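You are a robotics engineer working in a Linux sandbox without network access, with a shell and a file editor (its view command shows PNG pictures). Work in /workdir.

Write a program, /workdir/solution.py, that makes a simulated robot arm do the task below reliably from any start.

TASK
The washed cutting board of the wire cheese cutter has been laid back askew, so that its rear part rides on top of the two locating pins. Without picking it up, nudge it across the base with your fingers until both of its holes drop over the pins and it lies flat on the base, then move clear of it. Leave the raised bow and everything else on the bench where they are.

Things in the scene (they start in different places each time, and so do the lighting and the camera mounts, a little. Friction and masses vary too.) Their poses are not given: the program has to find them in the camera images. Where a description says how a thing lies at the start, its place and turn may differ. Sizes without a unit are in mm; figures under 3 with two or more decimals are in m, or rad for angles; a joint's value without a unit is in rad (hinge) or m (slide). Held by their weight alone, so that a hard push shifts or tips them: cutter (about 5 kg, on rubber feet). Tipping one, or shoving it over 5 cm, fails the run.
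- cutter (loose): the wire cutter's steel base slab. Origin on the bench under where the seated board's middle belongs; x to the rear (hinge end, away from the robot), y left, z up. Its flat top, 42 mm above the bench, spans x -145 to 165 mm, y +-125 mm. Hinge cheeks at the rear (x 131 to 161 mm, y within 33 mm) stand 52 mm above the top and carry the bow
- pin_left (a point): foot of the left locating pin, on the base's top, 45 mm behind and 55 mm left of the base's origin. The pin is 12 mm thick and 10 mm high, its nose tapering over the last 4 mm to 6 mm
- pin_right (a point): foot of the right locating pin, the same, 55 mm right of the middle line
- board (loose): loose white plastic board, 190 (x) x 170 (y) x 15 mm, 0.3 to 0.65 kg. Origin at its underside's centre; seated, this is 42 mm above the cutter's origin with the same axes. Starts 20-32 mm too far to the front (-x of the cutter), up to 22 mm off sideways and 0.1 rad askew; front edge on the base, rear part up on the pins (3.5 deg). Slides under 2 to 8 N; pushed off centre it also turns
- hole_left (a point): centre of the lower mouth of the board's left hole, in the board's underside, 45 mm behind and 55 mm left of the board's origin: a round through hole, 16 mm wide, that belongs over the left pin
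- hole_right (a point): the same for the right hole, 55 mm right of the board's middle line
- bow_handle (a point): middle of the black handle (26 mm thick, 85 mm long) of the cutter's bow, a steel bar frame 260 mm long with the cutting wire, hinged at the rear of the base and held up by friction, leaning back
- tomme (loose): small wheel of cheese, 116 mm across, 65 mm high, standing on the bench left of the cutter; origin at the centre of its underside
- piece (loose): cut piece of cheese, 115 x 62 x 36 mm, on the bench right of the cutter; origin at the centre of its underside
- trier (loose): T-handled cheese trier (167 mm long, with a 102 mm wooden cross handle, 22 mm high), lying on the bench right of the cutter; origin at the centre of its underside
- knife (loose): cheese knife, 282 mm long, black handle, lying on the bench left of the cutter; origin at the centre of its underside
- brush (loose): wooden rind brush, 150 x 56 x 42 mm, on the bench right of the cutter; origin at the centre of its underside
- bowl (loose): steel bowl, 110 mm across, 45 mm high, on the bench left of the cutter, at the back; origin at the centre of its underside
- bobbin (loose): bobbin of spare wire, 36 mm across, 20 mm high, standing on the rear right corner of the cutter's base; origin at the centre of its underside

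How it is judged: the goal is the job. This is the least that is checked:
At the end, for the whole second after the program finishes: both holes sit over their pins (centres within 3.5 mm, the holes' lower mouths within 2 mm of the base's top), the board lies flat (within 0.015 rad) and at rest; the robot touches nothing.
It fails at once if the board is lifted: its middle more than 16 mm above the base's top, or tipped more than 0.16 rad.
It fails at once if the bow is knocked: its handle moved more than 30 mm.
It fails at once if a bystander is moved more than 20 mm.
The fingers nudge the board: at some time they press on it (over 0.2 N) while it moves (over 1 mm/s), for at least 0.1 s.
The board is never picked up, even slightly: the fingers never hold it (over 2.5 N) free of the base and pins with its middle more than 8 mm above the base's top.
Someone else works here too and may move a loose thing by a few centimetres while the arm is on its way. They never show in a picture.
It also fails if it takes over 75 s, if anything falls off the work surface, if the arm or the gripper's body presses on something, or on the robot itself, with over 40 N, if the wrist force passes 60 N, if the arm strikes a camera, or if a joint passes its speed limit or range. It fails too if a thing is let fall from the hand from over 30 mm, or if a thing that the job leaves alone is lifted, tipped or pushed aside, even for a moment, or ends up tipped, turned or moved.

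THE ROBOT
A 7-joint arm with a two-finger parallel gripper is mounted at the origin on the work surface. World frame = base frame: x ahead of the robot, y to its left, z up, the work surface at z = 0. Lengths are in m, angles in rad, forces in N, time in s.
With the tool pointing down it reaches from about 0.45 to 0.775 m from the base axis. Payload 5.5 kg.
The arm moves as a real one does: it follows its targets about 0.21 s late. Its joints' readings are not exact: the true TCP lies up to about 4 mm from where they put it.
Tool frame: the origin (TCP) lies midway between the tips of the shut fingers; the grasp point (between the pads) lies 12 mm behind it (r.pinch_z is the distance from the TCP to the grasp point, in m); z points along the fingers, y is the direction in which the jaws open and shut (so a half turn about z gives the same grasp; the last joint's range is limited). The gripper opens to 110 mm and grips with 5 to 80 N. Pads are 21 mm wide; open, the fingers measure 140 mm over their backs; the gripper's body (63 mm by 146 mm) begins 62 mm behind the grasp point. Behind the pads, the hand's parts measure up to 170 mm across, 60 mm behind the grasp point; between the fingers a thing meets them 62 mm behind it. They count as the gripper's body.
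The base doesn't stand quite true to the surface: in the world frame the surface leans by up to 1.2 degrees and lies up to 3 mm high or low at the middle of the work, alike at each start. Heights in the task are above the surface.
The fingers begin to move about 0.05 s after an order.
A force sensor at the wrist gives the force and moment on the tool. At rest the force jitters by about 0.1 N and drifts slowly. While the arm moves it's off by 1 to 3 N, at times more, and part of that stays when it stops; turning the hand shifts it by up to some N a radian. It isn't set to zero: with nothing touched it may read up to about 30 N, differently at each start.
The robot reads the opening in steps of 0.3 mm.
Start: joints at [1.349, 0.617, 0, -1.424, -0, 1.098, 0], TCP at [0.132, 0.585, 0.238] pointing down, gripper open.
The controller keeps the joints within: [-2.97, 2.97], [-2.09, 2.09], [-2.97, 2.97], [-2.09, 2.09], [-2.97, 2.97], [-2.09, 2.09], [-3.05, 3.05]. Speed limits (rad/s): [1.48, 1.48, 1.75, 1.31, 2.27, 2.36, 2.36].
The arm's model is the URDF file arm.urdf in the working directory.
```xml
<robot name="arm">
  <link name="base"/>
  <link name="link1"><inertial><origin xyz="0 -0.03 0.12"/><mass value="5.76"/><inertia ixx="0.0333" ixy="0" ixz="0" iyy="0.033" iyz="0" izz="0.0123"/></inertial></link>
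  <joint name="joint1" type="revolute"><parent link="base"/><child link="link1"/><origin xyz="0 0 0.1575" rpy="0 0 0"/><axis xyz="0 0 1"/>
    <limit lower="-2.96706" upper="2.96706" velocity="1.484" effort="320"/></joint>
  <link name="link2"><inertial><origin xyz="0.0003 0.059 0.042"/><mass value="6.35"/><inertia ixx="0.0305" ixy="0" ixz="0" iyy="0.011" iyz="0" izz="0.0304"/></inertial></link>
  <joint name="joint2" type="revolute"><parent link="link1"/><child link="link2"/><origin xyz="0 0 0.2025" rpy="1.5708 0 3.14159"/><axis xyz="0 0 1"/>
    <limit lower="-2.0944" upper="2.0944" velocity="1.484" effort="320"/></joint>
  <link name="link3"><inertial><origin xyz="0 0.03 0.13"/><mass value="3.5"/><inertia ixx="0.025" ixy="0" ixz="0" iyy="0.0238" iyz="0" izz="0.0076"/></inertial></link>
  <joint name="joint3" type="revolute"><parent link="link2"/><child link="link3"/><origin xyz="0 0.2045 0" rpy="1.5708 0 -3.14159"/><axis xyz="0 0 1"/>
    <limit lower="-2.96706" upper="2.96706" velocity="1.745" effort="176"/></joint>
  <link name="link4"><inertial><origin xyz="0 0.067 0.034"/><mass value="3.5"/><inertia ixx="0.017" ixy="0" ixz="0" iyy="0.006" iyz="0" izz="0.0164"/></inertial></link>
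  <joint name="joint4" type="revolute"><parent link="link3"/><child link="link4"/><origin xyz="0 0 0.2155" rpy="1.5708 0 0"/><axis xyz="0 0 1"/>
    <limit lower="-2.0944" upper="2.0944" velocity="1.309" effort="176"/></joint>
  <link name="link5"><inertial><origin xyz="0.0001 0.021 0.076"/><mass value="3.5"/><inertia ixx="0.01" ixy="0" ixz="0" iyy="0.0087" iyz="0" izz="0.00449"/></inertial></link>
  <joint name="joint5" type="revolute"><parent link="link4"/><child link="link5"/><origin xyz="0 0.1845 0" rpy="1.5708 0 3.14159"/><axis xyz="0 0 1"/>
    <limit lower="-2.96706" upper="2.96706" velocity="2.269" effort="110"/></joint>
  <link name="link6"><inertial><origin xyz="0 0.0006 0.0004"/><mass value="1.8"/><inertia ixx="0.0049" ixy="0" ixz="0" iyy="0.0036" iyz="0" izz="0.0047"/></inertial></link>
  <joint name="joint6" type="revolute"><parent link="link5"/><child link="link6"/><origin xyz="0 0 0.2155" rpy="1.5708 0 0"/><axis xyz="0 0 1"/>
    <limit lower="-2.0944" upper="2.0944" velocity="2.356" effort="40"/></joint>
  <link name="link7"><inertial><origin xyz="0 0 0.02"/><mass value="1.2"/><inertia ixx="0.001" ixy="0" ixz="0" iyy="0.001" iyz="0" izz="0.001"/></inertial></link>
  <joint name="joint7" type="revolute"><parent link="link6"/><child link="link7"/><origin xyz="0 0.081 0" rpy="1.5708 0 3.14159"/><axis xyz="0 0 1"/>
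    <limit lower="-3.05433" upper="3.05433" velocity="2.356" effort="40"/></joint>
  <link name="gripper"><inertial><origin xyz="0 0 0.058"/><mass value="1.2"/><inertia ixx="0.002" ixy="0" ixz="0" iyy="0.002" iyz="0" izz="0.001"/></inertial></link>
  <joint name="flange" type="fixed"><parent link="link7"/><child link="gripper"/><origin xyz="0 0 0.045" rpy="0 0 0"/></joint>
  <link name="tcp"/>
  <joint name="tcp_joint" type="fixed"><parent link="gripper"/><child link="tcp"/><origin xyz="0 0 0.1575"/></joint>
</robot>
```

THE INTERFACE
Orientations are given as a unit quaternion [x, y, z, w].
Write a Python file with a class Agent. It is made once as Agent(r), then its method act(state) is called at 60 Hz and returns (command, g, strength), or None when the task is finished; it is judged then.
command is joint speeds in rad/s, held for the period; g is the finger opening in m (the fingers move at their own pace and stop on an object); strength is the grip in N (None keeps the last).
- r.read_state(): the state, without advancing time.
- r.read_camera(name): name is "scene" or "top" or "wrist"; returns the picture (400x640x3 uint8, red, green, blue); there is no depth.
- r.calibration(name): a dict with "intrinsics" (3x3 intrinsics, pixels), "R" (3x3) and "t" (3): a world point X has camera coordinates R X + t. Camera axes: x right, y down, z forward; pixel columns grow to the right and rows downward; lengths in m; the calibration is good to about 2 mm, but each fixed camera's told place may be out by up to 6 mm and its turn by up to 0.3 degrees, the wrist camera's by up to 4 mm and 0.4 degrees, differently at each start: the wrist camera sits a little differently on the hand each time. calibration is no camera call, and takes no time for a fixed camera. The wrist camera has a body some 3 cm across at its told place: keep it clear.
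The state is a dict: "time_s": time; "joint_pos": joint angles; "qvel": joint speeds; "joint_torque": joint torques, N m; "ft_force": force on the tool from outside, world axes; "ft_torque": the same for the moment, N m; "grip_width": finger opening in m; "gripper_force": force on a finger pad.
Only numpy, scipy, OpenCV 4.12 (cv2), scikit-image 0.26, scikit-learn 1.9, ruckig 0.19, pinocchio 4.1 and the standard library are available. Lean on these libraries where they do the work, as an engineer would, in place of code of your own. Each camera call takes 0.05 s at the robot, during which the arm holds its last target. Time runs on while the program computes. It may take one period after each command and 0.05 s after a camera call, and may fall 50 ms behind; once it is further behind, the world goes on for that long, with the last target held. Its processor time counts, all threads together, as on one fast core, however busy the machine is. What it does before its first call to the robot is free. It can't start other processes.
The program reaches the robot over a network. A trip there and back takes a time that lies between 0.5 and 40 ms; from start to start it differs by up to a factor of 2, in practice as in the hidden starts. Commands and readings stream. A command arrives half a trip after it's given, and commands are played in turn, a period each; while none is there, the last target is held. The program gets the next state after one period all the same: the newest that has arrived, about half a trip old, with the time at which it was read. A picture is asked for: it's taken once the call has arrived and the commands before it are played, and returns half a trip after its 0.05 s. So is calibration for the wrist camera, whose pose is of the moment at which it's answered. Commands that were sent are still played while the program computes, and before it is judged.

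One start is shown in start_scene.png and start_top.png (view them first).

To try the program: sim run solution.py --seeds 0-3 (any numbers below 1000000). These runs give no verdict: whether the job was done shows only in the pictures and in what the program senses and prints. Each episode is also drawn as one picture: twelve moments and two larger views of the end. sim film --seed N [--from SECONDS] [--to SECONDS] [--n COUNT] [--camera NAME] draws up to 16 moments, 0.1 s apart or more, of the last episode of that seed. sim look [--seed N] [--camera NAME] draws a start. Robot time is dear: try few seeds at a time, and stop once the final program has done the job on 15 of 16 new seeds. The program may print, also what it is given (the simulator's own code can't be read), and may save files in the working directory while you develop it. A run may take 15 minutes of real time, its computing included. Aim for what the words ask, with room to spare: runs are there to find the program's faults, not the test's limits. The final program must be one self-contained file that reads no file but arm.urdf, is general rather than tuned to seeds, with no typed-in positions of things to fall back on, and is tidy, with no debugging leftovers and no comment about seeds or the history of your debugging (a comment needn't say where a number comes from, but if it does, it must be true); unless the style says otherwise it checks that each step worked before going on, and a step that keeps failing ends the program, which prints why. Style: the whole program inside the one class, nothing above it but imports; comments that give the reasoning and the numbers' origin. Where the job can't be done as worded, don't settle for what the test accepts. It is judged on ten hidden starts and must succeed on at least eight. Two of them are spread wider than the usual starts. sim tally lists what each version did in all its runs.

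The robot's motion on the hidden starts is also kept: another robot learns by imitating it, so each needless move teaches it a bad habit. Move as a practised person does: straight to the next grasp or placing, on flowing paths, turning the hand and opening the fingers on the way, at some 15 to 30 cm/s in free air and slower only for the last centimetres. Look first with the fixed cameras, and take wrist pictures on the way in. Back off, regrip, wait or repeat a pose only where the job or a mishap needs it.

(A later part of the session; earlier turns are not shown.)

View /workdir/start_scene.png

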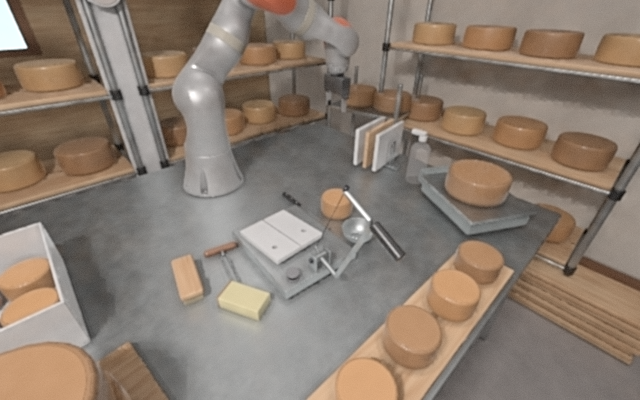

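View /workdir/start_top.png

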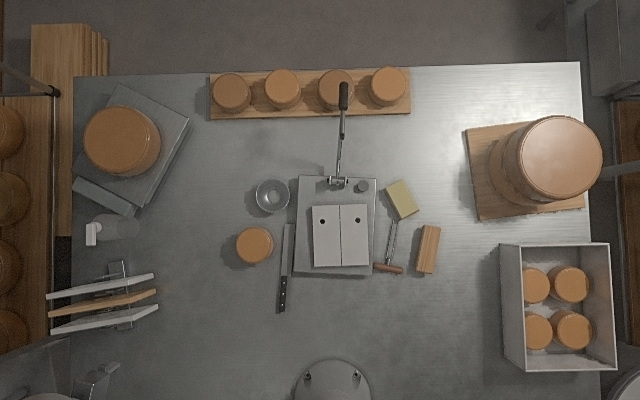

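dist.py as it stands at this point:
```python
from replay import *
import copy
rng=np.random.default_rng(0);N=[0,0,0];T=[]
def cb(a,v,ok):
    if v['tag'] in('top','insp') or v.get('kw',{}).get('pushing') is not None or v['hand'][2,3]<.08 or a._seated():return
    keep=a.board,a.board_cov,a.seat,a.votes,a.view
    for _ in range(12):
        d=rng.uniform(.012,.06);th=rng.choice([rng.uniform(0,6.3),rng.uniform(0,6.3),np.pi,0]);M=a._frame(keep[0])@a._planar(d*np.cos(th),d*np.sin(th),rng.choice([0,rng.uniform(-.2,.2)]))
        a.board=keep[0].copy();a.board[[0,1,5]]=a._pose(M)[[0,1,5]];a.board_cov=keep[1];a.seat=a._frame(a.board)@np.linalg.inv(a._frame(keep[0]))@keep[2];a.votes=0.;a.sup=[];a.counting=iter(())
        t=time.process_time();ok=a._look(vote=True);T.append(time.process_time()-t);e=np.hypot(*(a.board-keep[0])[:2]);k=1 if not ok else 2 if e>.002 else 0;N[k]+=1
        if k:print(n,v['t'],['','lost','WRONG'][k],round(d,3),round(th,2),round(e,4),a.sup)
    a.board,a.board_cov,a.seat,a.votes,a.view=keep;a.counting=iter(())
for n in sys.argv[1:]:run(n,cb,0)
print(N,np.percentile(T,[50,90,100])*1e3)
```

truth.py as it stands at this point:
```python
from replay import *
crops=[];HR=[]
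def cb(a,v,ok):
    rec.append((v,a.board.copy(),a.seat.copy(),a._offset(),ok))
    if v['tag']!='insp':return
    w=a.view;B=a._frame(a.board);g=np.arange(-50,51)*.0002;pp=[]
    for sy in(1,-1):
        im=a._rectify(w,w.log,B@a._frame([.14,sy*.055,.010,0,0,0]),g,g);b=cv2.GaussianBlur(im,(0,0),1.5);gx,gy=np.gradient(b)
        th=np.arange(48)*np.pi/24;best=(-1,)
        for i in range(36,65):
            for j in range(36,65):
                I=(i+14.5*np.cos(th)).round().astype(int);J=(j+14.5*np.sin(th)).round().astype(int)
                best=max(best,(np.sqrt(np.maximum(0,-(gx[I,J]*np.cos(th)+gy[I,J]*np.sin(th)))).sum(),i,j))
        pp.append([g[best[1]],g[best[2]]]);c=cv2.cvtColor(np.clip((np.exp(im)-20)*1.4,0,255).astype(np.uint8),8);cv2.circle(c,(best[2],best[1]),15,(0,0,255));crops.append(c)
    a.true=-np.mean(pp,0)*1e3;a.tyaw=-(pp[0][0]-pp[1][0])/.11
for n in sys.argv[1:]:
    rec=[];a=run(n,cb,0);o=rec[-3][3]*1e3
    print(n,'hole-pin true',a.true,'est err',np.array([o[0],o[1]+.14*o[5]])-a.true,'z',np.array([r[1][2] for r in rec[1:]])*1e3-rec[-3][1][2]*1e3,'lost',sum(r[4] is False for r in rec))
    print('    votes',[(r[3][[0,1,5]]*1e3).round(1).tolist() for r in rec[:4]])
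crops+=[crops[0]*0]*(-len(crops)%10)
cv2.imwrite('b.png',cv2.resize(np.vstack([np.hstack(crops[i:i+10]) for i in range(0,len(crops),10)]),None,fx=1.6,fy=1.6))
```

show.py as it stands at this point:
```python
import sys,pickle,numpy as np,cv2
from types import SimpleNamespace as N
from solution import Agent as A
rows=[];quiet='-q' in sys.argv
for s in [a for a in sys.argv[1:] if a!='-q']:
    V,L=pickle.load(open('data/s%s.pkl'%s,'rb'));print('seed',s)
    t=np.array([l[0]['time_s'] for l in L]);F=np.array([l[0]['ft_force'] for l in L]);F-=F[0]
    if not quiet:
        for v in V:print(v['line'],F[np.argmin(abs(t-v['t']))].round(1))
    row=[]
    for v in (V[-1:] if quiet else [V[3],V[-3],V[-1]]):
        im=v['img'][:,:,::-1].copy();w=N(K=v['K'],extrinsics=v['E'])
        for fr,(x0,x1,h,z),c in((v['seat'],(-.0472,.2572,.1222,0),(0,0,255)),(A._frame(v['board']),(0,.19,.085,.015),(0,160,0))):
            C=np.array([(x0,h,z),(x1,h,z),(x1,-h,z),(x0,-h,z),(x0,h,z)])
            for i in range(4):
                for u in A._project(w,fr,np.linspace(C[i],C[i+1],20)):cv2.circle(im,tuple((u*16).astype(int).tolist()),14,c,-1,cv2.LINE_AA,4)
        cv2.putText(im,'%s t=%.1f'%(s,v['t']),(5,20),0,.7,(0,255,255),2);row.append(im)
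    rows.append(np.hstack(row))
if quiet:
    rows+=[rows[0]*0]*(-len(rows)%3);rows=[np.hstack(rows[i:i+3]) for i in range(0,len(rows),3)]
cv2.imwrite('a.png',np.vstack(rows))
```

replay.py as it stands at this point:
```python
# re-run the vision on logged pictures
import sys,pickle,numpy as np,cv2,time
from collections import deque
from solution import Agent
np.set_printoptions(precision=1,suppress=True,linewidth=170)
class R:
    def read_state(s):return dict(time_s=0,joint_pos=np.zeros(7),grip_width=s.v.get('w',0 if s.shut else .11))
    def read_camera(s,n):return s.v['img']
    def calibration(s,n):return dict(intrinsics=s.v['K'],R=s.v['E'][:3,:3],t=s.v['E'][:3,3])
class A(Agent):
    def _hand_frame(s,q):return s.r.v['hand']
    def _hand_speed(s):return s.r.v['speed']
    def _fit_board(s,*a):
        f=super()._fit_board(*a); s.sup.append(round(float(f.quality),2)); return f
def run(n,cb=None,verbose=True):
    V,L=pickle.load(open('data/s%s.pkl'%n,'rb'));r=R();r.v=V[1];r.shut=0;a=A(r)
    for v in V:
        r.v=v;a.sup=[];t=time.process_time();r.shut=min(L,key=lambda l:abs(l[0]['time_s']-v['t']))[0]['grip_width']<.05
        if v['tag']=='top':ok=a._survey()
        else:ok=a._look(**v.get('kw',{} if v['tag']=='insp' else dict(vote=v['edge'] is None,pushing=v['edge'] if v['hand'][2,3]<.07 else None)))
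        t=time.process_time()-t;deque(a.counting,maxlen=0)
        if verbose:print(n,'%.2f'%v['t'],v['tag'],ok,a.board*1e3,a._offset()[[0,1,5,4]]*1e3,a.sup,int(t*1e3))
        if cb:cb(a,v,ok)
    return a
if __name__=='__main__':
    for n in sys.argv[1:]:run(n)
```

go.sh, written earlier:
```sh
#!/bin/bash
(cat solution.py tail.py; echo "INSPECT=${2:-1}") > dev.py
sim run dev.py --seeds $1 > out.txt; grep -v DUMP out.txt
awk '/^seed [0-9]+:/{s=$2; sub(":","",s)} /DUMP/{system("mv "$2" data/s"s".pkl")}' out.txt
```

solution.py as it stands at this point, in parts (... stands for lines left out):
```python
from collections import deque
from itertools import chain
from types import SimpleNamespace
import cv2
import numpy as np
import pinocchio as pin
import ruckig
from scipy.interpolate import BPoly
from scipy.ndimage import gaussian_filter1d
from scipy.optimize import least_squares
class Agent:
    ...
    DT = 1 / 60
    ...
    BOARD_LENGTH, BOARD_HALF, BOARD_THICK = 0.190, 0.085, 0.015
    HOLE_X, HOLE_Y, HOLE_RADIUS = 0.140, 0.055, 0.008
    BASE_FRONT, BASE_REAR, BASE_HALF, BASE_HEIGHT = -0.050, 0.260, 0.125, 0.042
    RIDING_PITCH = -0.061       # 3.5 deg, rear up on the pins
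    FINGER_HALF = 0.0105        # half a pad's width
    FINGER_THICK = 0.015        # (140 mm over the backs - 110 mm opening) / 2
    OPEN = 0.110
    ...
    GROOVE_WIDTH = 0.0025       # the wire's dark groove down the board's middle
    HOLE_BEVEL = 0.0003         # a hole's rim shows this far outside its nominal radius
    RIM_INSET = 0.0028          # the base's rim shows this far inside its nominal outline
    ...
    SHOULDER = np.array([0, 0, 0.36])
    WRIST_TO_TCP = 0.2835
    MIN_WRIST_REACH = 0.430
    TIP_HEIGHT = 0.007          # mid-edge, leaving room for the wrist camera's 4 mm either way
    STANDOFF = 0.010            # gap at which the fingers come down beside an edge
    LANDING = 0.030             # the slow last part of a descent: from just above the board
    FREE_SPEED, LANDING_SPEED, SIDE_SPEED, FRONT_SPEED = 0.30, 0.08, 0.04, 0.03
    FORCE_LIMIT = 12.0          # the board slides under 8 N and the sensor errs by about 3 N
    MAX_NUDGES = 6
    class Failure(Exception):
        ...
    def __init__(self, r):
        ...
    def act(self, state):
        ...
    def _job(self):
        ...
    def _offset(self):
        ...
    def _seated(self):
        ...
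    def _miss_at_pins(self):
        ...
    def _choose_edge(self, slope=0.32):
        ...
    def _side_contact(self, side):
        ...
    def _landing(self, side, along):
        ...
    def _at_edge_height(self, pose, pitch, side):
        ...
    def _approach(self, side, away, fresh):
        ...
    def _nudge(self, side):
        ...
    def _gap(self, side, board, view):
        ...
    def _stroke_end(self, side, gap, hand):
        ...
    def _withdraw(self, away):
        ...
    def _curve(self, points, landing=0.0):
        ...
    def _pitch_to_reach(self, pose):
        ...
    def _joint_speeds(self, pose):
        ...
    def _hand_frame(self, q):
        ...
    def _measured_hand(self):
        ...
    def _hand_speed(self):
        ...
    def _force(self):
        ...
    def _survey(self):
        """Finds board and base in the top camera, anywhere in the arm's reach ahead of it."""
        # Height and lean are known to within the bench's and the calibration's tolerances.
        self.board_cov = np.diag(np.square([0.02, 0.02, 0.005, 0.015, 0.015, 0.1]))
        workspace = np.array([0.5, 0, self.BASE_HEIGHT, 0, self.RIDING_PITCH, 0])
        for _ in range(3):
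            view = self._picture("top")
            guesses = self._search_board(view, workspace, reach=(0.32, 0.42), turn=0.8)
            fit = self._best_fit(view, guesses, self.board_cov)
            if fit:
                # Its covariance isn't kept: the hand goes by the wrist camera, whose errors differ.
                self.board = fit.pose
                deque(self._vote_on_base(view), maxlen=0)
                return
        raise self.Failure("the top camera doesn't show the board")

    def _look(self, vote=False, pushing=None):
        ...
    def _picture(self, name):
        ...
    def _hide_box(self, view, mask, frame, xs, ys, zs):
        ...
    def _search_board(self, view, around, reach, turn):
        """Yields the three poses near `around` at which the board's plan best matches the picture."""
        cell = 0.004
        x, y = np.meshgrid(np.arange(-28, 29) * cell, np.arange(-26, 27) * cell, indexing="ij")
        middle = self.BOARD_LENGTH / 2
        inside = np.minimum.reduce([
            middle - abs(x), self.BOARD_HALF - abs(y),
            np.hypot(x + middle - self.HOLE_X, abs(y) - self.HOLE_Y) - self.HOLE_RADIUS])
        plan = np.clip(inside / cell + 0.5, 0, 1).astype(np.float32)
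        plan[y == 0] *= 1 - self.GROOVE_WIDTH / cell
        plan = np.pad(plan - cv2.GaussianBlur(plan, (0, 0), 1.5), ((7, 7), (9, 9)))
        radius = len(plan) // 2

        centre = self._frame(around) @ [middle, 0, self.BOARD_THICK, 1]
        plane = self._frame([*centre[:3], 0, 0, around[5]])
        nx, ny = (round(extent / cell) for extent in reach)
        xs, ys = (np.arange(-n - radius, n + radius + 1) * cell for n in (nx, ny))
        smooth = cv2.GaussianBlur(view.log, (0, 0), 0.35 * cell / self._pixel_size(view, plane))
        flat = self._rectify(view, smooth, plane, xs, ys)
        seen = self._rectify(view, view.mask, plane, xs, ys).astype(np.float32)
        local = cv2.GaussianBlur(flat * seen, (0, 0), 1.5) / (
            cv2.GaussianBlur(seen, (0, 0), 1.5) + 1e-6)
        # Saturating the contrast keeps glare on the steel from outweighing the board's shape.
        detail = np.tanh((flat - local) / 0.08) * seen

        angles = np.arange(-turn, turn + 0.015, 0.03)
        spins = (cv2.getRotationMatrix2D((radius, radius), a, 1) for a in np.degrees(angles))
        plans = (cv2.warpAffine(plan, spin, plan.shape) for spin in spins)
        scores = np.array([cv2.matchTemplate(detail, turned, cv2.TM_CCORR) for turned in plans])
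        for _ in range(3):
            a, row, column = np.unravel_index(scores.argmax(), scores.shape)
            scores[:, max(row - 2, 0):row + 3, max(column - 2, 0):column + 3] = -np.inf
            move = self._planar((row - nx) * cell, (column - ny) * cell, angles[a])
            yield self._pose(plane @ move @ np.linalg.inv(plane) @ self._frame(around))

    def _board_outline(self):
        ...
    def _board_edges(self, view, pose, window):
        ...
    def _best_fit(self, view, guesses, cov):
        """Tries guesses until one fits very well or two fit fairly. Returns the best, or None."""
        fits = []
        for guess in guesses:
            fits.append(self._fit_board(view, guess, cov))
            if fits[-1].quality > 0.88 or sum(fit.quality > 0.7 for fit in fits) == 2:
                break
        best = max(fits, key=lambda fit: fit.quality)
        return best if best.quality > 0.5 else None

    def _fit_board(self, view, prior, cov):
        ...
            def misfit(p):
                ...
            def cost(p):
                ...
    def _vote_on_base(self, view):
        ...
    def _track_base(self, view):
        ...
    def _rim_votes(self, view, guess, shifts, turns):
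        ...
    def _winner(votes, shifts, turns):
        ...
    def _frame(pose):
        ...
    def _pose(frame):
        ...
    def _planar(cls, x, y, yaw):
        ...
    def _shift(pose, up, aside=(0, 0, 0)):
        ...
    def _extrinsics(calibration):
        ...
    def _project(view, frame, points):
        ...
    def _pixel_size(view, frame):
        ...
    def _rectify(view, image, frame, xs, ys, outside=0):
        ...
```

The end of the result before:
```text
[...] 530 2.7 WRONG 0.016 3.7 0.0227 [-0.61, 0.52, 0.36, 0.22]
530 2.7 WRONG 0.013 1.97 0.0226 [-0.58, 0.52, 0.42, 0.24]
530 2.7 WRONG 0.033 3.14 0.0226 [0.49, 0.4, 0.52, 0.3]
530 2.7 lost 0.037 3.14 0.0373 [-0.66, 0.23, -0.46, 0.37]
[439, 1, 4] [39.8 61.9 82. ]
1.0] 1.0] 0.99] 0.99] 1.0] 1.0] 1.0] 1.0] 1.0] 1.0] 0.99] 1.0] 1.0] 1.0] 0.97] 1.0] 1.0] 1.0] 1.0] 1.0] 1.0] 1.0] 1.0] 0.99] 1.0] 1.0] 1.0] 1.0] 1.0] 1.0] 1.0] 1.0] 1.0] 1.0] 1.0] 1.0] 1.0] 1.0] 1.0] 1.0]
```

```bash
cd /workdir; export OMP_NUM_THREADS=1; python3 - <<'E'
s=open('solution.py').read()
def rep(a,b):
    global s
    assert s.count(a)==1,(s.count(a),a)
    s=s.replace(a,b)
rep('''        for _ in range(3):
            a, row''','''        for rank in range(3):
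            a, row''')
rep('''            yield self._pose(plane @ move @ np.linalg.inv(plane) @ self._frame(around))
''','''            match = plane @ move @ np.linalg.inv(plane) @ self._frame(around)
            yield self._pose(match)
            if rank == 0:
                # In glare the base's front rim, some 22 mm ahead, can pass for the board's edge.
                yield self._pose(match @ self._planar(0.022, 0, 0))
''')
rep("Yields the three poses near","Yields the few poses near")
rep("best.quality > 0.5 ","best.quality > 0.55 ")
open('solution.py','w').write(s)
t=open('tail.py').read()
t+='''
_B=Agent
class Agent(_B):
    nf=0; nl=0
    def _survey(s):
        super()._survey()
        if FAULT=='move':
            M=s._planar(.03,-.03,0); s.board=s._pose(M@s._frame(s.board)); s.seat=M@s.seat
    def _look(s,**k):
        s.nl+=1
        if FAULT=='move' and s.nl<3: return True
        return super()._look(**k)
    def _nudge(s,side):
        s.nf+=side==0; yield from super()._nudge(side)
    def _stroke_end(s,side,*a):
        p=super()._stroke_end(side,*a)
        if isinstance(FAULT,tuple) and side==0 and s.nf==1: p[:3]+=s.seat[:3,:2]@FAULT
        return p
'''
open('tail.py','w').write(t)
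E
sed -i 's/echo "INSPECT=${2:-1}"/echo "INSPECT=${2:-1}; FAULT=${3:-None}"/' go.sh
python3 dist.py 0 530 526 521
./go.sh 512 1 "'move'"; ./go.sh 504 1 "(-.002,.0035)"; ./go.sh 507 1 "(0,-.0075)"; python3 truth.py 512 504 507; python3 show.py 512 504 507
```

View /workdir/a.png

```text
530 2.7 lost 0.021 3.3 0.0213 [0.54, 0.41, 0.54, 0.52, 0.27]
530 2.7 lost 0.041 3.14 0.0408 [0.4, 0.4, 0.54, 0.52, 0.31]
[166, 2, 0] [40.4 80.3 84.8]
seed 512: ran (18.0 s, 0.59 s of it while the program computed)
  peaks (forces smoothed over 0.04 s; joint_speed as a share of its limit): {'wrist_N': 3.07, 'joint_speed': 0.4}
  printed:
    nudge 1 [-28.6  22.8 -66.2] -> [-12.6   7.7 -39.4 -57.1]
    nudge 0 [-11.8   9.8 -44.5] -> [  1.    0.4  -4.1 -62.1]
    approach aborted 10.275
    LOST at 11.2
    nudge 0 [-10.9   0.5  -5.4] -> [ 1.3  0.9  9.9 15.6]
    The board is seated (1.3, 0.6 mm off, turned 0.007, tipped 0.014 rad).
    job time 14.825
seed 512 drawn, picture: /workdir/pics/film_22_512.png
1 run
seed 504: ran (10.55 s, 0.13 s of it while the program computed)
  peaks (forces smoothed over 0.04 s; joint_speed as a share of its limit): {'wrist_N': 3.35, 'joint_speed': 0.51}
  printed:
    nudge 0 [-33.   -2.8  27.5] -> [ 1.3  0.2 -7.4  5.1]
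    The board is seated (1.0, 0.8 mm off, turned -0.009, tipped -0.002 rad).
    job time 7.4333
seed 504 drawn, picture: /workdir/pics/film_23_504.png
1 run
seed 507: ran (13.46 s, 0.18 s of it while the program computed)
  peaks (forces smoothed over 0.04 s; joint_speed as a share of its limit): {'wrist_N': 3.77, 'joint_speed': 0.5}
  printed:
    LOST at 2.4667
    nudge 0 [-29.6  -3.2  63.6] -> [  1.4  -7.3   1.2 -71.7]
    nudge -1 [ 1.1 -6.8  1.4] -> [-0.4 -2.5 28.8 10.3]
    The board is seated (-0.5, -1.7 mm off, turned 0.029, tipped 0.011 rad).
    job time 10.4
seed 507 drawn, picture: /workdir/pics/film_24_507.png
1 run
512 hole-pin true [1.3 1. ] est err [0.  1.2] z [-2.9 -0.4  0.7  1.1  0.3 -0.2  0.   0.   0.  -0.  -0.   2.1 -1.6 -1.6 -1.6 -1.4 -2.6 -1.  -0.2  0.   0.   0.4  0.5] lost 1
    votes [[-28.0, 19.9, -52.0], [-28.9, 22.9, -72.0], [-28.6, 22.9, -67.2], [-28.6, 22.8, -68.4]]
504 hole-pin true [ 0.8 -0.8] est err [ 0.5 -0. ] z [-3.  -1.3 -0.3 -0.9 -0.6 -0.6 -0.5 -0.2  0.  -0.4 -0.4] lost 0
    votes [[-28.0, -3.8, 32.0], [-32.5, -3.3, 32.0], [-33.0, -3.3, 32.0], [-33.0, -2.7, 28.0]]
507 hole-pin true [-2.1  0.5] est err [-27.7   5.3] z [-3.2 -1.5 -0.7 -0.6 -0.6 -0.7 -0.6 -0.4 -0.6 -0.7 -0.5  0.7  0.2  0.   0.   0.  -1. ] lost 3
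    votes [[-29.4, -4.4, 72.0], [-29.4, -4.4, 72.0], [-29.9, -3.2, 64.0], [-29.9, -3.2, 64.0]]
seed 512
 0.01 top  e=None B  366.0  162.1   42.6    2.9  -63.1 -214.7 | off  -28.0   19.9  -52.0  -61.0 | hand    0.0    0.0    0.0    0.0    0.0 | 111ms [1.0] [0. 0. 0.]
 2.57 vote e=None B  365.8  158.6   42.2   10.3  -54.9 -220.4 | off  -28.0   19.9  -52.0  -61.0 | hand   61.0  111.2   73.9   -5.7  -25.4 | 74ms [0.0, 0.77, 0.46, 0.0, 0.0] [ 0.7  0.2 -2.6]
 3.48 look e=None B  366.1  158.4   44.8   13.8  -55.2 -214.9 | off  -28.6   22.8  -66.2  -61.4 | hand   34.2  128.6   11.7   -6.2  -71.7 | 13ms [1.0] [ 0.5 -0.6  0. ]
 3.89 look e=1    B  366.1  158.4   45.9   16.4  -54.1 -217.0 | off  -28.6   22.7  -68.2  -60.6 | hand   33.7  125.3    5.2   -6.4  -71.8 | 12ms [1.0] [ 0.3 -0.7  0.2]
 4.55 look e=1    B  379.7  141.1   46.3   17.1  -51.1 -188.2 | off  -12.6    7.7  -39.4  -57.1 | hand   33.7  108.5    8.0   -6.5  -71.8 | 75ms [0.65, 0.65, 0.59, 0.66, 0.0] [ 0.1  0.3 -0.5]
 5.64 look e=None B  364.4  142.9   45.4   30.8  -48.1 -190.1 | off  -12.8    8.3  -42.4  -57.1 | hand   -1.5   36.5   57.7  118.7  -53.0 | 96ms [0.52, 0.68, 0.0, -0.59, 0.0] [-2.6 -1.5  1.3]
 6.47 look e=None B  365.7  143.9   45.0   15.7  -47.4 -189.8 | off  -11.8    9.8  -44.5  -55.8 | hand  -32.9    9.9   16.1  219.0  -47.4 | 16ms [0.98] [ 0.2 -0.9 -0.5]
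 6.92 look e=0    B  365.9  143.8   45.2   13.3  -48.7 -189.3 | off  -11.2    9.7  -44.0  -56.9 | hand  -29.1    7.7    9.5  217.7  -38.6 | 19ms [0.99] [ 0.6 -1.3  0.3]
 7.32 look e=0    B  370.7  139.7   45.2   12.3  -50.7 -159.5 | off   -6.2    5.9  -14.3  -58.5 | hand  -20.9    2.5    9.3  217.9  -18.6 | 20ms [1.0] [-0.8 -0.3  1.5]
 7.85 look e=0    B  376.1  133.8   45.2   12.1  -52.6 -141.3 | off   -1.2    0.4    3.9  -60.2 | hand  -16.2   -3.5    9.2  218.0   -4.4 | 18ms [0.99] [-0.1  0.4  1.5]
 8.40 look e=0    B  378.4  133.1   45.2   12.2  -54.4 -149.3 | off    0.7    0.3   -4.1  -62.1 | hand  -14.0   -3.5    9.4  218.0   -7.8 | 22ms [0.99] [-0.6 -0.5  1.1]
 8.60 look e=0    B  378.7  133.1   45.2   12.3  -54.5 -149.3 | off    1.0    0.4   -4.1  -62.1 | hand  -13.7   -3.5    9.4  218.1   -7.6 | 14ms [1.0] [-0.8 -0.4  1.2]
 9.53 vote e=None B  381.5  130.8   47.3   15.7  -63.1 -148.6 | off    1.0    0.4   -4.1  -62.1 | hand   32.4  -37.2   95.7  146.5   -4.4 | 33ms [0.72, 0.77] [ 3.2 -1.   1.7]
 9.82 vote e=None B  378.7  132.8   43.6   15.7  -69.4 -150.5 | off  -15.0    1.6   -4.0  -61.0 | hand   74.3  -73.7  122.3   77.1   -2.6 | 73ms [0.64, 0.64, 0.0, 0.0, 0.39] [0.7 1.1 3.8]
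10.28 vote e=None B  379.2  133.3   43.6    9.1  -69.6 -150.2 | off  -15.0    1.6   -4.0  -61.0 | hand  116.9 -106.2   73.1   15.1   -3.3 | 37ms [0.85, 0.85] [ 1.6 -0.8 -0.8]
11.20 LOST e=None B  379.2  133.3   43.6    9.1  -69.6 -150.2 | off  -15.0    0.7   -8.0  -61.0 | hand   62.8  -72.4  122.4   74.8   -8.9 | 82ms [-0.08, -0.07, -0.36, 0.0, -0.42] [ 0.7 -0.7  2.4]
11.57 vote e=None B  375.5  135.5   43.8   15.6  -66.8 -149.4 | off  -15.0    0.7   -8.0  -61.0 | hand   10.1  -29.4  130.7  136.3  -11.4 | 30ms [0.77, 0.77] [0.7 1.3 1.2]
11.95 vote e=None B  377.9  133.7   42.4   19.9  -65.5 -150.7 | off  -15.0    0.7   -8.0  -61.0 | hand  -30.7   -0.2   74.2  184.2  -10.5 | 41ms [0.85, 0.86] [ 1.1  0.1 -1.4]
12.60 look e=None B  379.3  132.7   44.3   14.4  -56.6 -147.7 | off  -10.9    0.5   -5.4  -52.0 | hand  -33.0    1.7   12.9  191.0  -10.7 | 20ms [0.98] [ 0.5 -0.9 -0.4]
13.07 look e=0    B  379.6  132.6   45.0   12.3  -56.8 -147.5 | off  -11.6    0.7   -2.3  -52.2 | hand  -29.3    1.6    6.8  186.9   -6.1 | 18ms [1.0] [ 0.8 -0.6  0.1]
13.48 look e=0    B  386.7  131.4   45.2   11.6  -55.8 -146.4 | off   -4.6    0.2    1.7  -51.2 | hand  -19.4    0.9    7.6  186.9   -1.2 | 16ms [0.99] [ 1.1 -0.6  0.1]
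13.78 look e=0    B  393.5  131.3   45.2   11.6   10.9 -138.2 | off    1.3    0.9    9.9   15.6 | hand  -15.6    0.6    8.7  186.6   -1.3 | 20ms [0.99] [ 0.6 -0.6 -0. ]
14.82 look e=None B  392.6  131.5   45.6   10.9    9.4 -137.7 | off    1.3    0.6    6.7   14.1 | hand  -29.1    1.5  109.2  186.2   -5.8 | 14ms [1.0] [ 0.4 -1.   1.2]
16.65 insp e=None B  392.6  131.5   45.6   10.9    9.4 -137.7 | off    1.3    0.6    6.7   14.1 | hand  110.0   -0.0   75.0    4.7   -0.1 | 0ms [1.0] [ 0.5 -0.6  0.1]
seed 504
 0.01 top  e=None B  443.9 -116.1   44.9   -1.3  -63.4  135.9 | off  -28.0   -3.8   32.0  -61.0 | hand    0.0    0.0    0.0    0.0    0.0 | 117ms [1.0] [0. 0. 0.]
 2.89 vote e=None B  434.8 -120.0   38.9   20.5  -63.0  120.1 | off  -28.0   -3.8   32.0  -61.0 | hand  -53.8  128.0  160.7   57.5  233.7 | 34ms [0.0, 0.99] [-2.2 -3.   1. ]
 3.18 vote e=None B  435.5 -117.2   40.7   20.4  -61.1  125.6 | off  -32.5   -3.3   32.0  -61.0 | hand  -52.4   59.2  132.0   18.9  126.9 | 9ms [0.95] [-1.  -1.3  0.5]
 3.56 vote e=None B  436.3 -117.4   41.6   19.2  -59.9  124.1 | off  -33.0   -3.3   32.0  -61.0 | hand  -54.4    5.5   69.3    0.2   45.2 | 8ms [0.98] [-0.6 -1.2 -1.9]
 4.21 look e=None B  436.3 -117.9   41.0   21.4  -60.1  123.5 | off  -33.0   -2.8   27.5  -61.2 | hand  -53.4   -2.5   13.3   -0.9   28.2 | 19ms [0.9] [-0.3  0.1 -1. ]
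 4.67 look e=0    B  436.3 -117.9   41.3   21.5  -59.4  123.5 | off  -32.5   -2.5   27.5  -60.4 | hand  -48.6   -1.7    7.3   -1.0   25.0 | 18ms [0.9] [-0.3 -0.5  0. ]
 5.07 look e=0    B  438.3 -117.1   41.4   21.4  -60.5  112.8 | off  -30.8   -2.3   16.8  -61.7 | hand  -39.2   -0.2    7.1   -1.0   17.9 | 15ms [0.93] [-1.  -0.4  0.5]
 5.46 look e=0    B  447.7 -114.4   41.5   22.0  -61.0  106.1 | off  -21.3   -0.3   10.2  -62.4 | hand  -29.7    1.9    6.9   -1.1   11.4 | 15ms [0.96] [-1.1 -0.4  0.8]
 5.87 look e=0    B  457.9 -111.4   41.8   20.0  -65.3  100.8 | off  -10.9    1.8    6.3  -66.8 | hand  -19.5    4.0    6.7   -1.3    7.4 | 35ms [0.85, 0.85] [-0.8 -0.6  0.5]
 6.39 look e=0    B  470.2 -111.5   42.0   20.7    6.8   88.5 | off    1.3    0.2   -7.4    5.1 | hand  -10.9    5.6    6.7   -1.6    1.4 | 17ms [0.94] [-0.  -0.3 -0.1]
 7.43 look e=None B  470.0 -110.4   41.5   22.3    0.1   87.0 | off    1.0    0.8   -8.8   -1.7 | hand  -25.9    7.3  107.8   -2.1    1.2 | 12ms [1.0] [-0.5  0.2  1.3]
 9.25 insp e=None B  470.0 -110.4   41.5   22.3    0.1   87.0 | off    1.0    0.8   -8.8   -1.7 | hand  110.0    0.0   75.0    0.0    0.0 | 0ms [1.0] [-0.  -0.2 -0.1]
seed 507
 0.01 top  e=None B  429.9   12.5   41.1    2.0  -62.1   65.4 | off  -29.4   -4.4   72.0  -61.0 | hand    0.0    0.0    0.0    0.0    0.0 | 95ms [1.0] [0. 0. 0.]
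 2.47 LOST e=None B  429.9   12.5   41.1    2.0  -62.1   65.4 | off  -29.4   -4.4   72.0  -61.0 | hand  -88.1  109.5  163.7   66.0  301.9 | 70ms [-0.6, -0.02, 0.0, -0.46, 0.37] [ 0.1  0.9 -0. ]
 2.83 vote e=None B  427.4    3.4   42.7   16.0  -58.4   52.1 | off  -29.4   -4.4   72.0  -61.0 | hand  -64.2   54.9  130.3   69.8  181.5 | 32ms [-0.5, 0.94] [ 0.2 -1.   1. ]
 3.19 vote e=None B  427.9    3.4   43.5   17.3  -58.0   52.9 | off  -29.9   -3.2   64.0  -61.0 | hand  -51.8    9.5   71.6   73.6   84.0 | 13ms [0.91] [ 0.2 -2.  -0.6]
 3.83 look e=None B  428.1    3.0   43.6   17.1  -58.4   52.5 | off  -29.6   -3.2   63.6  -61.4 | hand  -50.3   -3.8   14.3   75.2   62.8 | 16ms [0.96] [-0.7  0.2 -1.1]
 4.29 look e=0    B  427.9    3.0   43.6   16.7  -58.0   52.4 | off  -29.6   -3.5   63.4  -61.0 | hand  -45.8   -4.5    7.8   72.2   55.7 | 14ms [0.98] [-0.1 -0.1 -0.1]
 4.68 look e=0    B  432.6    2.5   43.6   17.6  -58.8   36.0 | off  -25.1   -4.2   47.1  -62.0 | hand  -36.2   -5.5    7.7   72.0   38.8 | 17ms [0.97] [-1.1  0.5  0.7]
 5.08 look e=0    B  442.4    1.2   43.6   18.3  -60.7   10.0 | off  -15.4   -5.4   21.2  -64.4 | hand  -26.4   -6.5    7.6   71.7   20.1 | 19ms [0.98] [-1.6  0.6  0.2]
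 5.83 look e=0    B  457.5   -0.9   43.8   19.6  -62.9  -10.4 | off   -0.2   -7.3    2.5  -67.0 | hand  -11.4   -8.2    7.5   71.3    0.7 | 19ms [1.0] [-1.3  0.3 -0.7]
 6.29 look e=0    B  459.2   -0.9   43.6   19.8  -67.5  -13.2 | off    1.4   -7.3    1.2  -71.7 | hand   -9.5   -8.2    7.9   71.2    0.1 | 15ms [0.98] [-1.1  0.2 -0.9]
 7.13 vote e=None B  459.7   -0.1   43.5   19.8  -70.3  -13.6 | off    1.4   -7.3    1.2  -71.7 | hand   12.4  -35.8   83.6   54.0    0.8 | 11ms [0.99] [0.5 0.1 1.3]
 7.42 vote e=None B  459.4    0.7   43.7   19.9  -71.1  -14.3 | off    2.0   -6.7    8.0  -61.0 | hand   57.9  -75.9  118.3   36.3    8.6 | 8ms [1.0] [ 0.9 -0.3  2.5]
 7.80 vote e=None B  459.9    0.3   44.8   18.1  -70.9  -14.1 | off    1.0   -6.6    4.0  -61.0 | hand   91.2 -111.1   72.4   12.5    3.9 | 10ms [1.0] [ 0.8  0.2 -1.3]
 8.44 look e=None B  460.0    0.0   44.4   21.1  -70.9  -12.9 | off    1.1   -6.8    1.4  -61.0 | hand   94.1 -116.1   15.9   10.0   -0.2 | 13ms [1.0] [-0.8  0.2 -0.8]
 8.85 look e=-1   B  460.0    0.2   44.2   23.9  -71.5  -13.4 | off    1.1   -6.6    1.1  -61.7 | hand   94.1 -112.8   10.2    9.9   -0.3 | 10ms [1.0] [-0.6 -0.2 -0.3]
 9.36 look e=-1   B  458.6    4.4   44.4   25.1   -0.3   16.0 | off   -0.4   -2.5   28.8   10.3 | hand   94.2 -100.7    9.2    9.9   -0.3 | 11ms [0.98] [-0.3  0.  -0.5]
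10.40 look e=None B  458.5    5.2   44.4   21.2    0.8   16.2 | off   -0.5   -1.7   29.0   11.3 | hand   95.5 -113.0  109.4    9.4   -0.3 | 11ms [1.0] [-0.6 -0.9  1.4]
12.16 insp e=None B  458.5    5.2   44.4   21.2    0.8   16.2 | off   -0.5   -1.7   29.0   11.3 | hand  110.0   -0.0   75.0    9.9   -0.2 | 0ms [1.0] [-0.3  0.1 -0.1]
```

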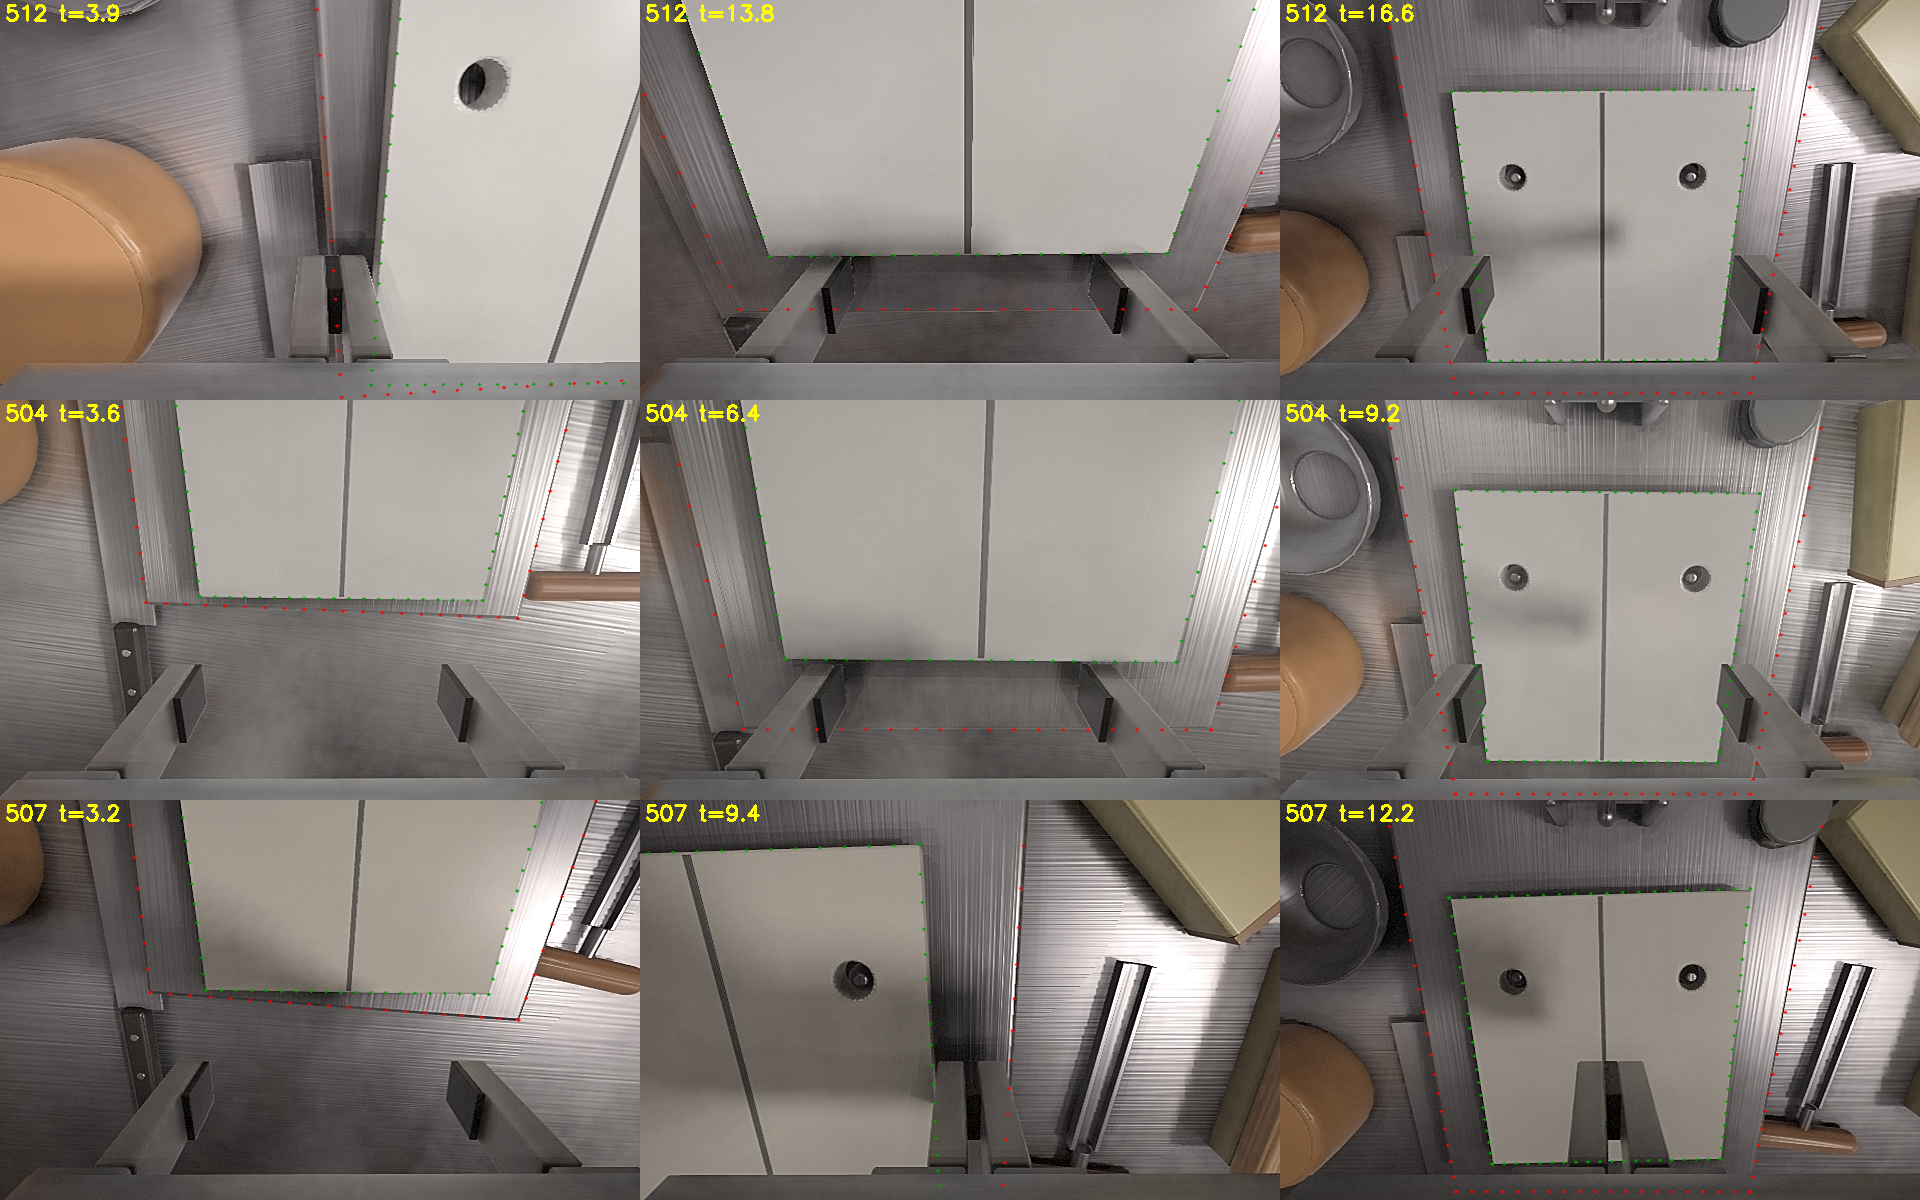

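```bash
cd /workdir; export OMP_NUM_THREADS=1; cat > v2.py <<'E'
from replay import *
o=[]
def cb(a,v,ok):
    if any(abs(v['t']-t)<.02 for t in ts):
        z=1.5;im=cv2.resize(v['img'][:,:,::-1],None,fx=z,fy=z);w=a._picture('wrist')
        use,rows,U,N=a._board_edges(w,a.board,.002);P=a.outline[0];r=((a._project(w,a._frame(a.board),P[rows])-U)*N).sum(1);print(v['t'],a.sup)
        if ok:
          for u in a._project(w,a._frame(a.board),P[use]):cv2.circle(im,tuple(((u+.5)*z).astype(int).tolist()),1,(0,0,255),-1)
          for u,e in zip(U,r):cv2.circle(im,tuple(((u+.5)*z).astype(int).tolist()),2,(0,200,0) if abs(e)<1.2 else (255,0,255),-1)
        o.append(im)
ts=[4.55,5.64,9.82,11.2];run(512,cb,0);ts=[2.47];run(507,cb,0);ts=[2.83];run(526,cb,0)
cv2.imwrite('a.png',np.vstack([np.hstack(o[i:i+2]) for i in(0,2,4)]))
E
python3 v2.py
```

View /workdir/a.png

```text
4.55 [0.65, 0.65, 0.66, 0.66, 0.0]
5.6417 [0.48, 0.67, 0.0, -0.66, 0.15]
9.825 [0.64, 0.64, 0.0, 0.0, 0.39]
11.2 [-0.08, -0.07, -0.36, 0.0, -0.42]
2.4667 [-0.6, -0.02, 0.0, -0.46, 0.37]
2.825 [0.61, 0.71, 0.37, 0.47, 0.46]
```

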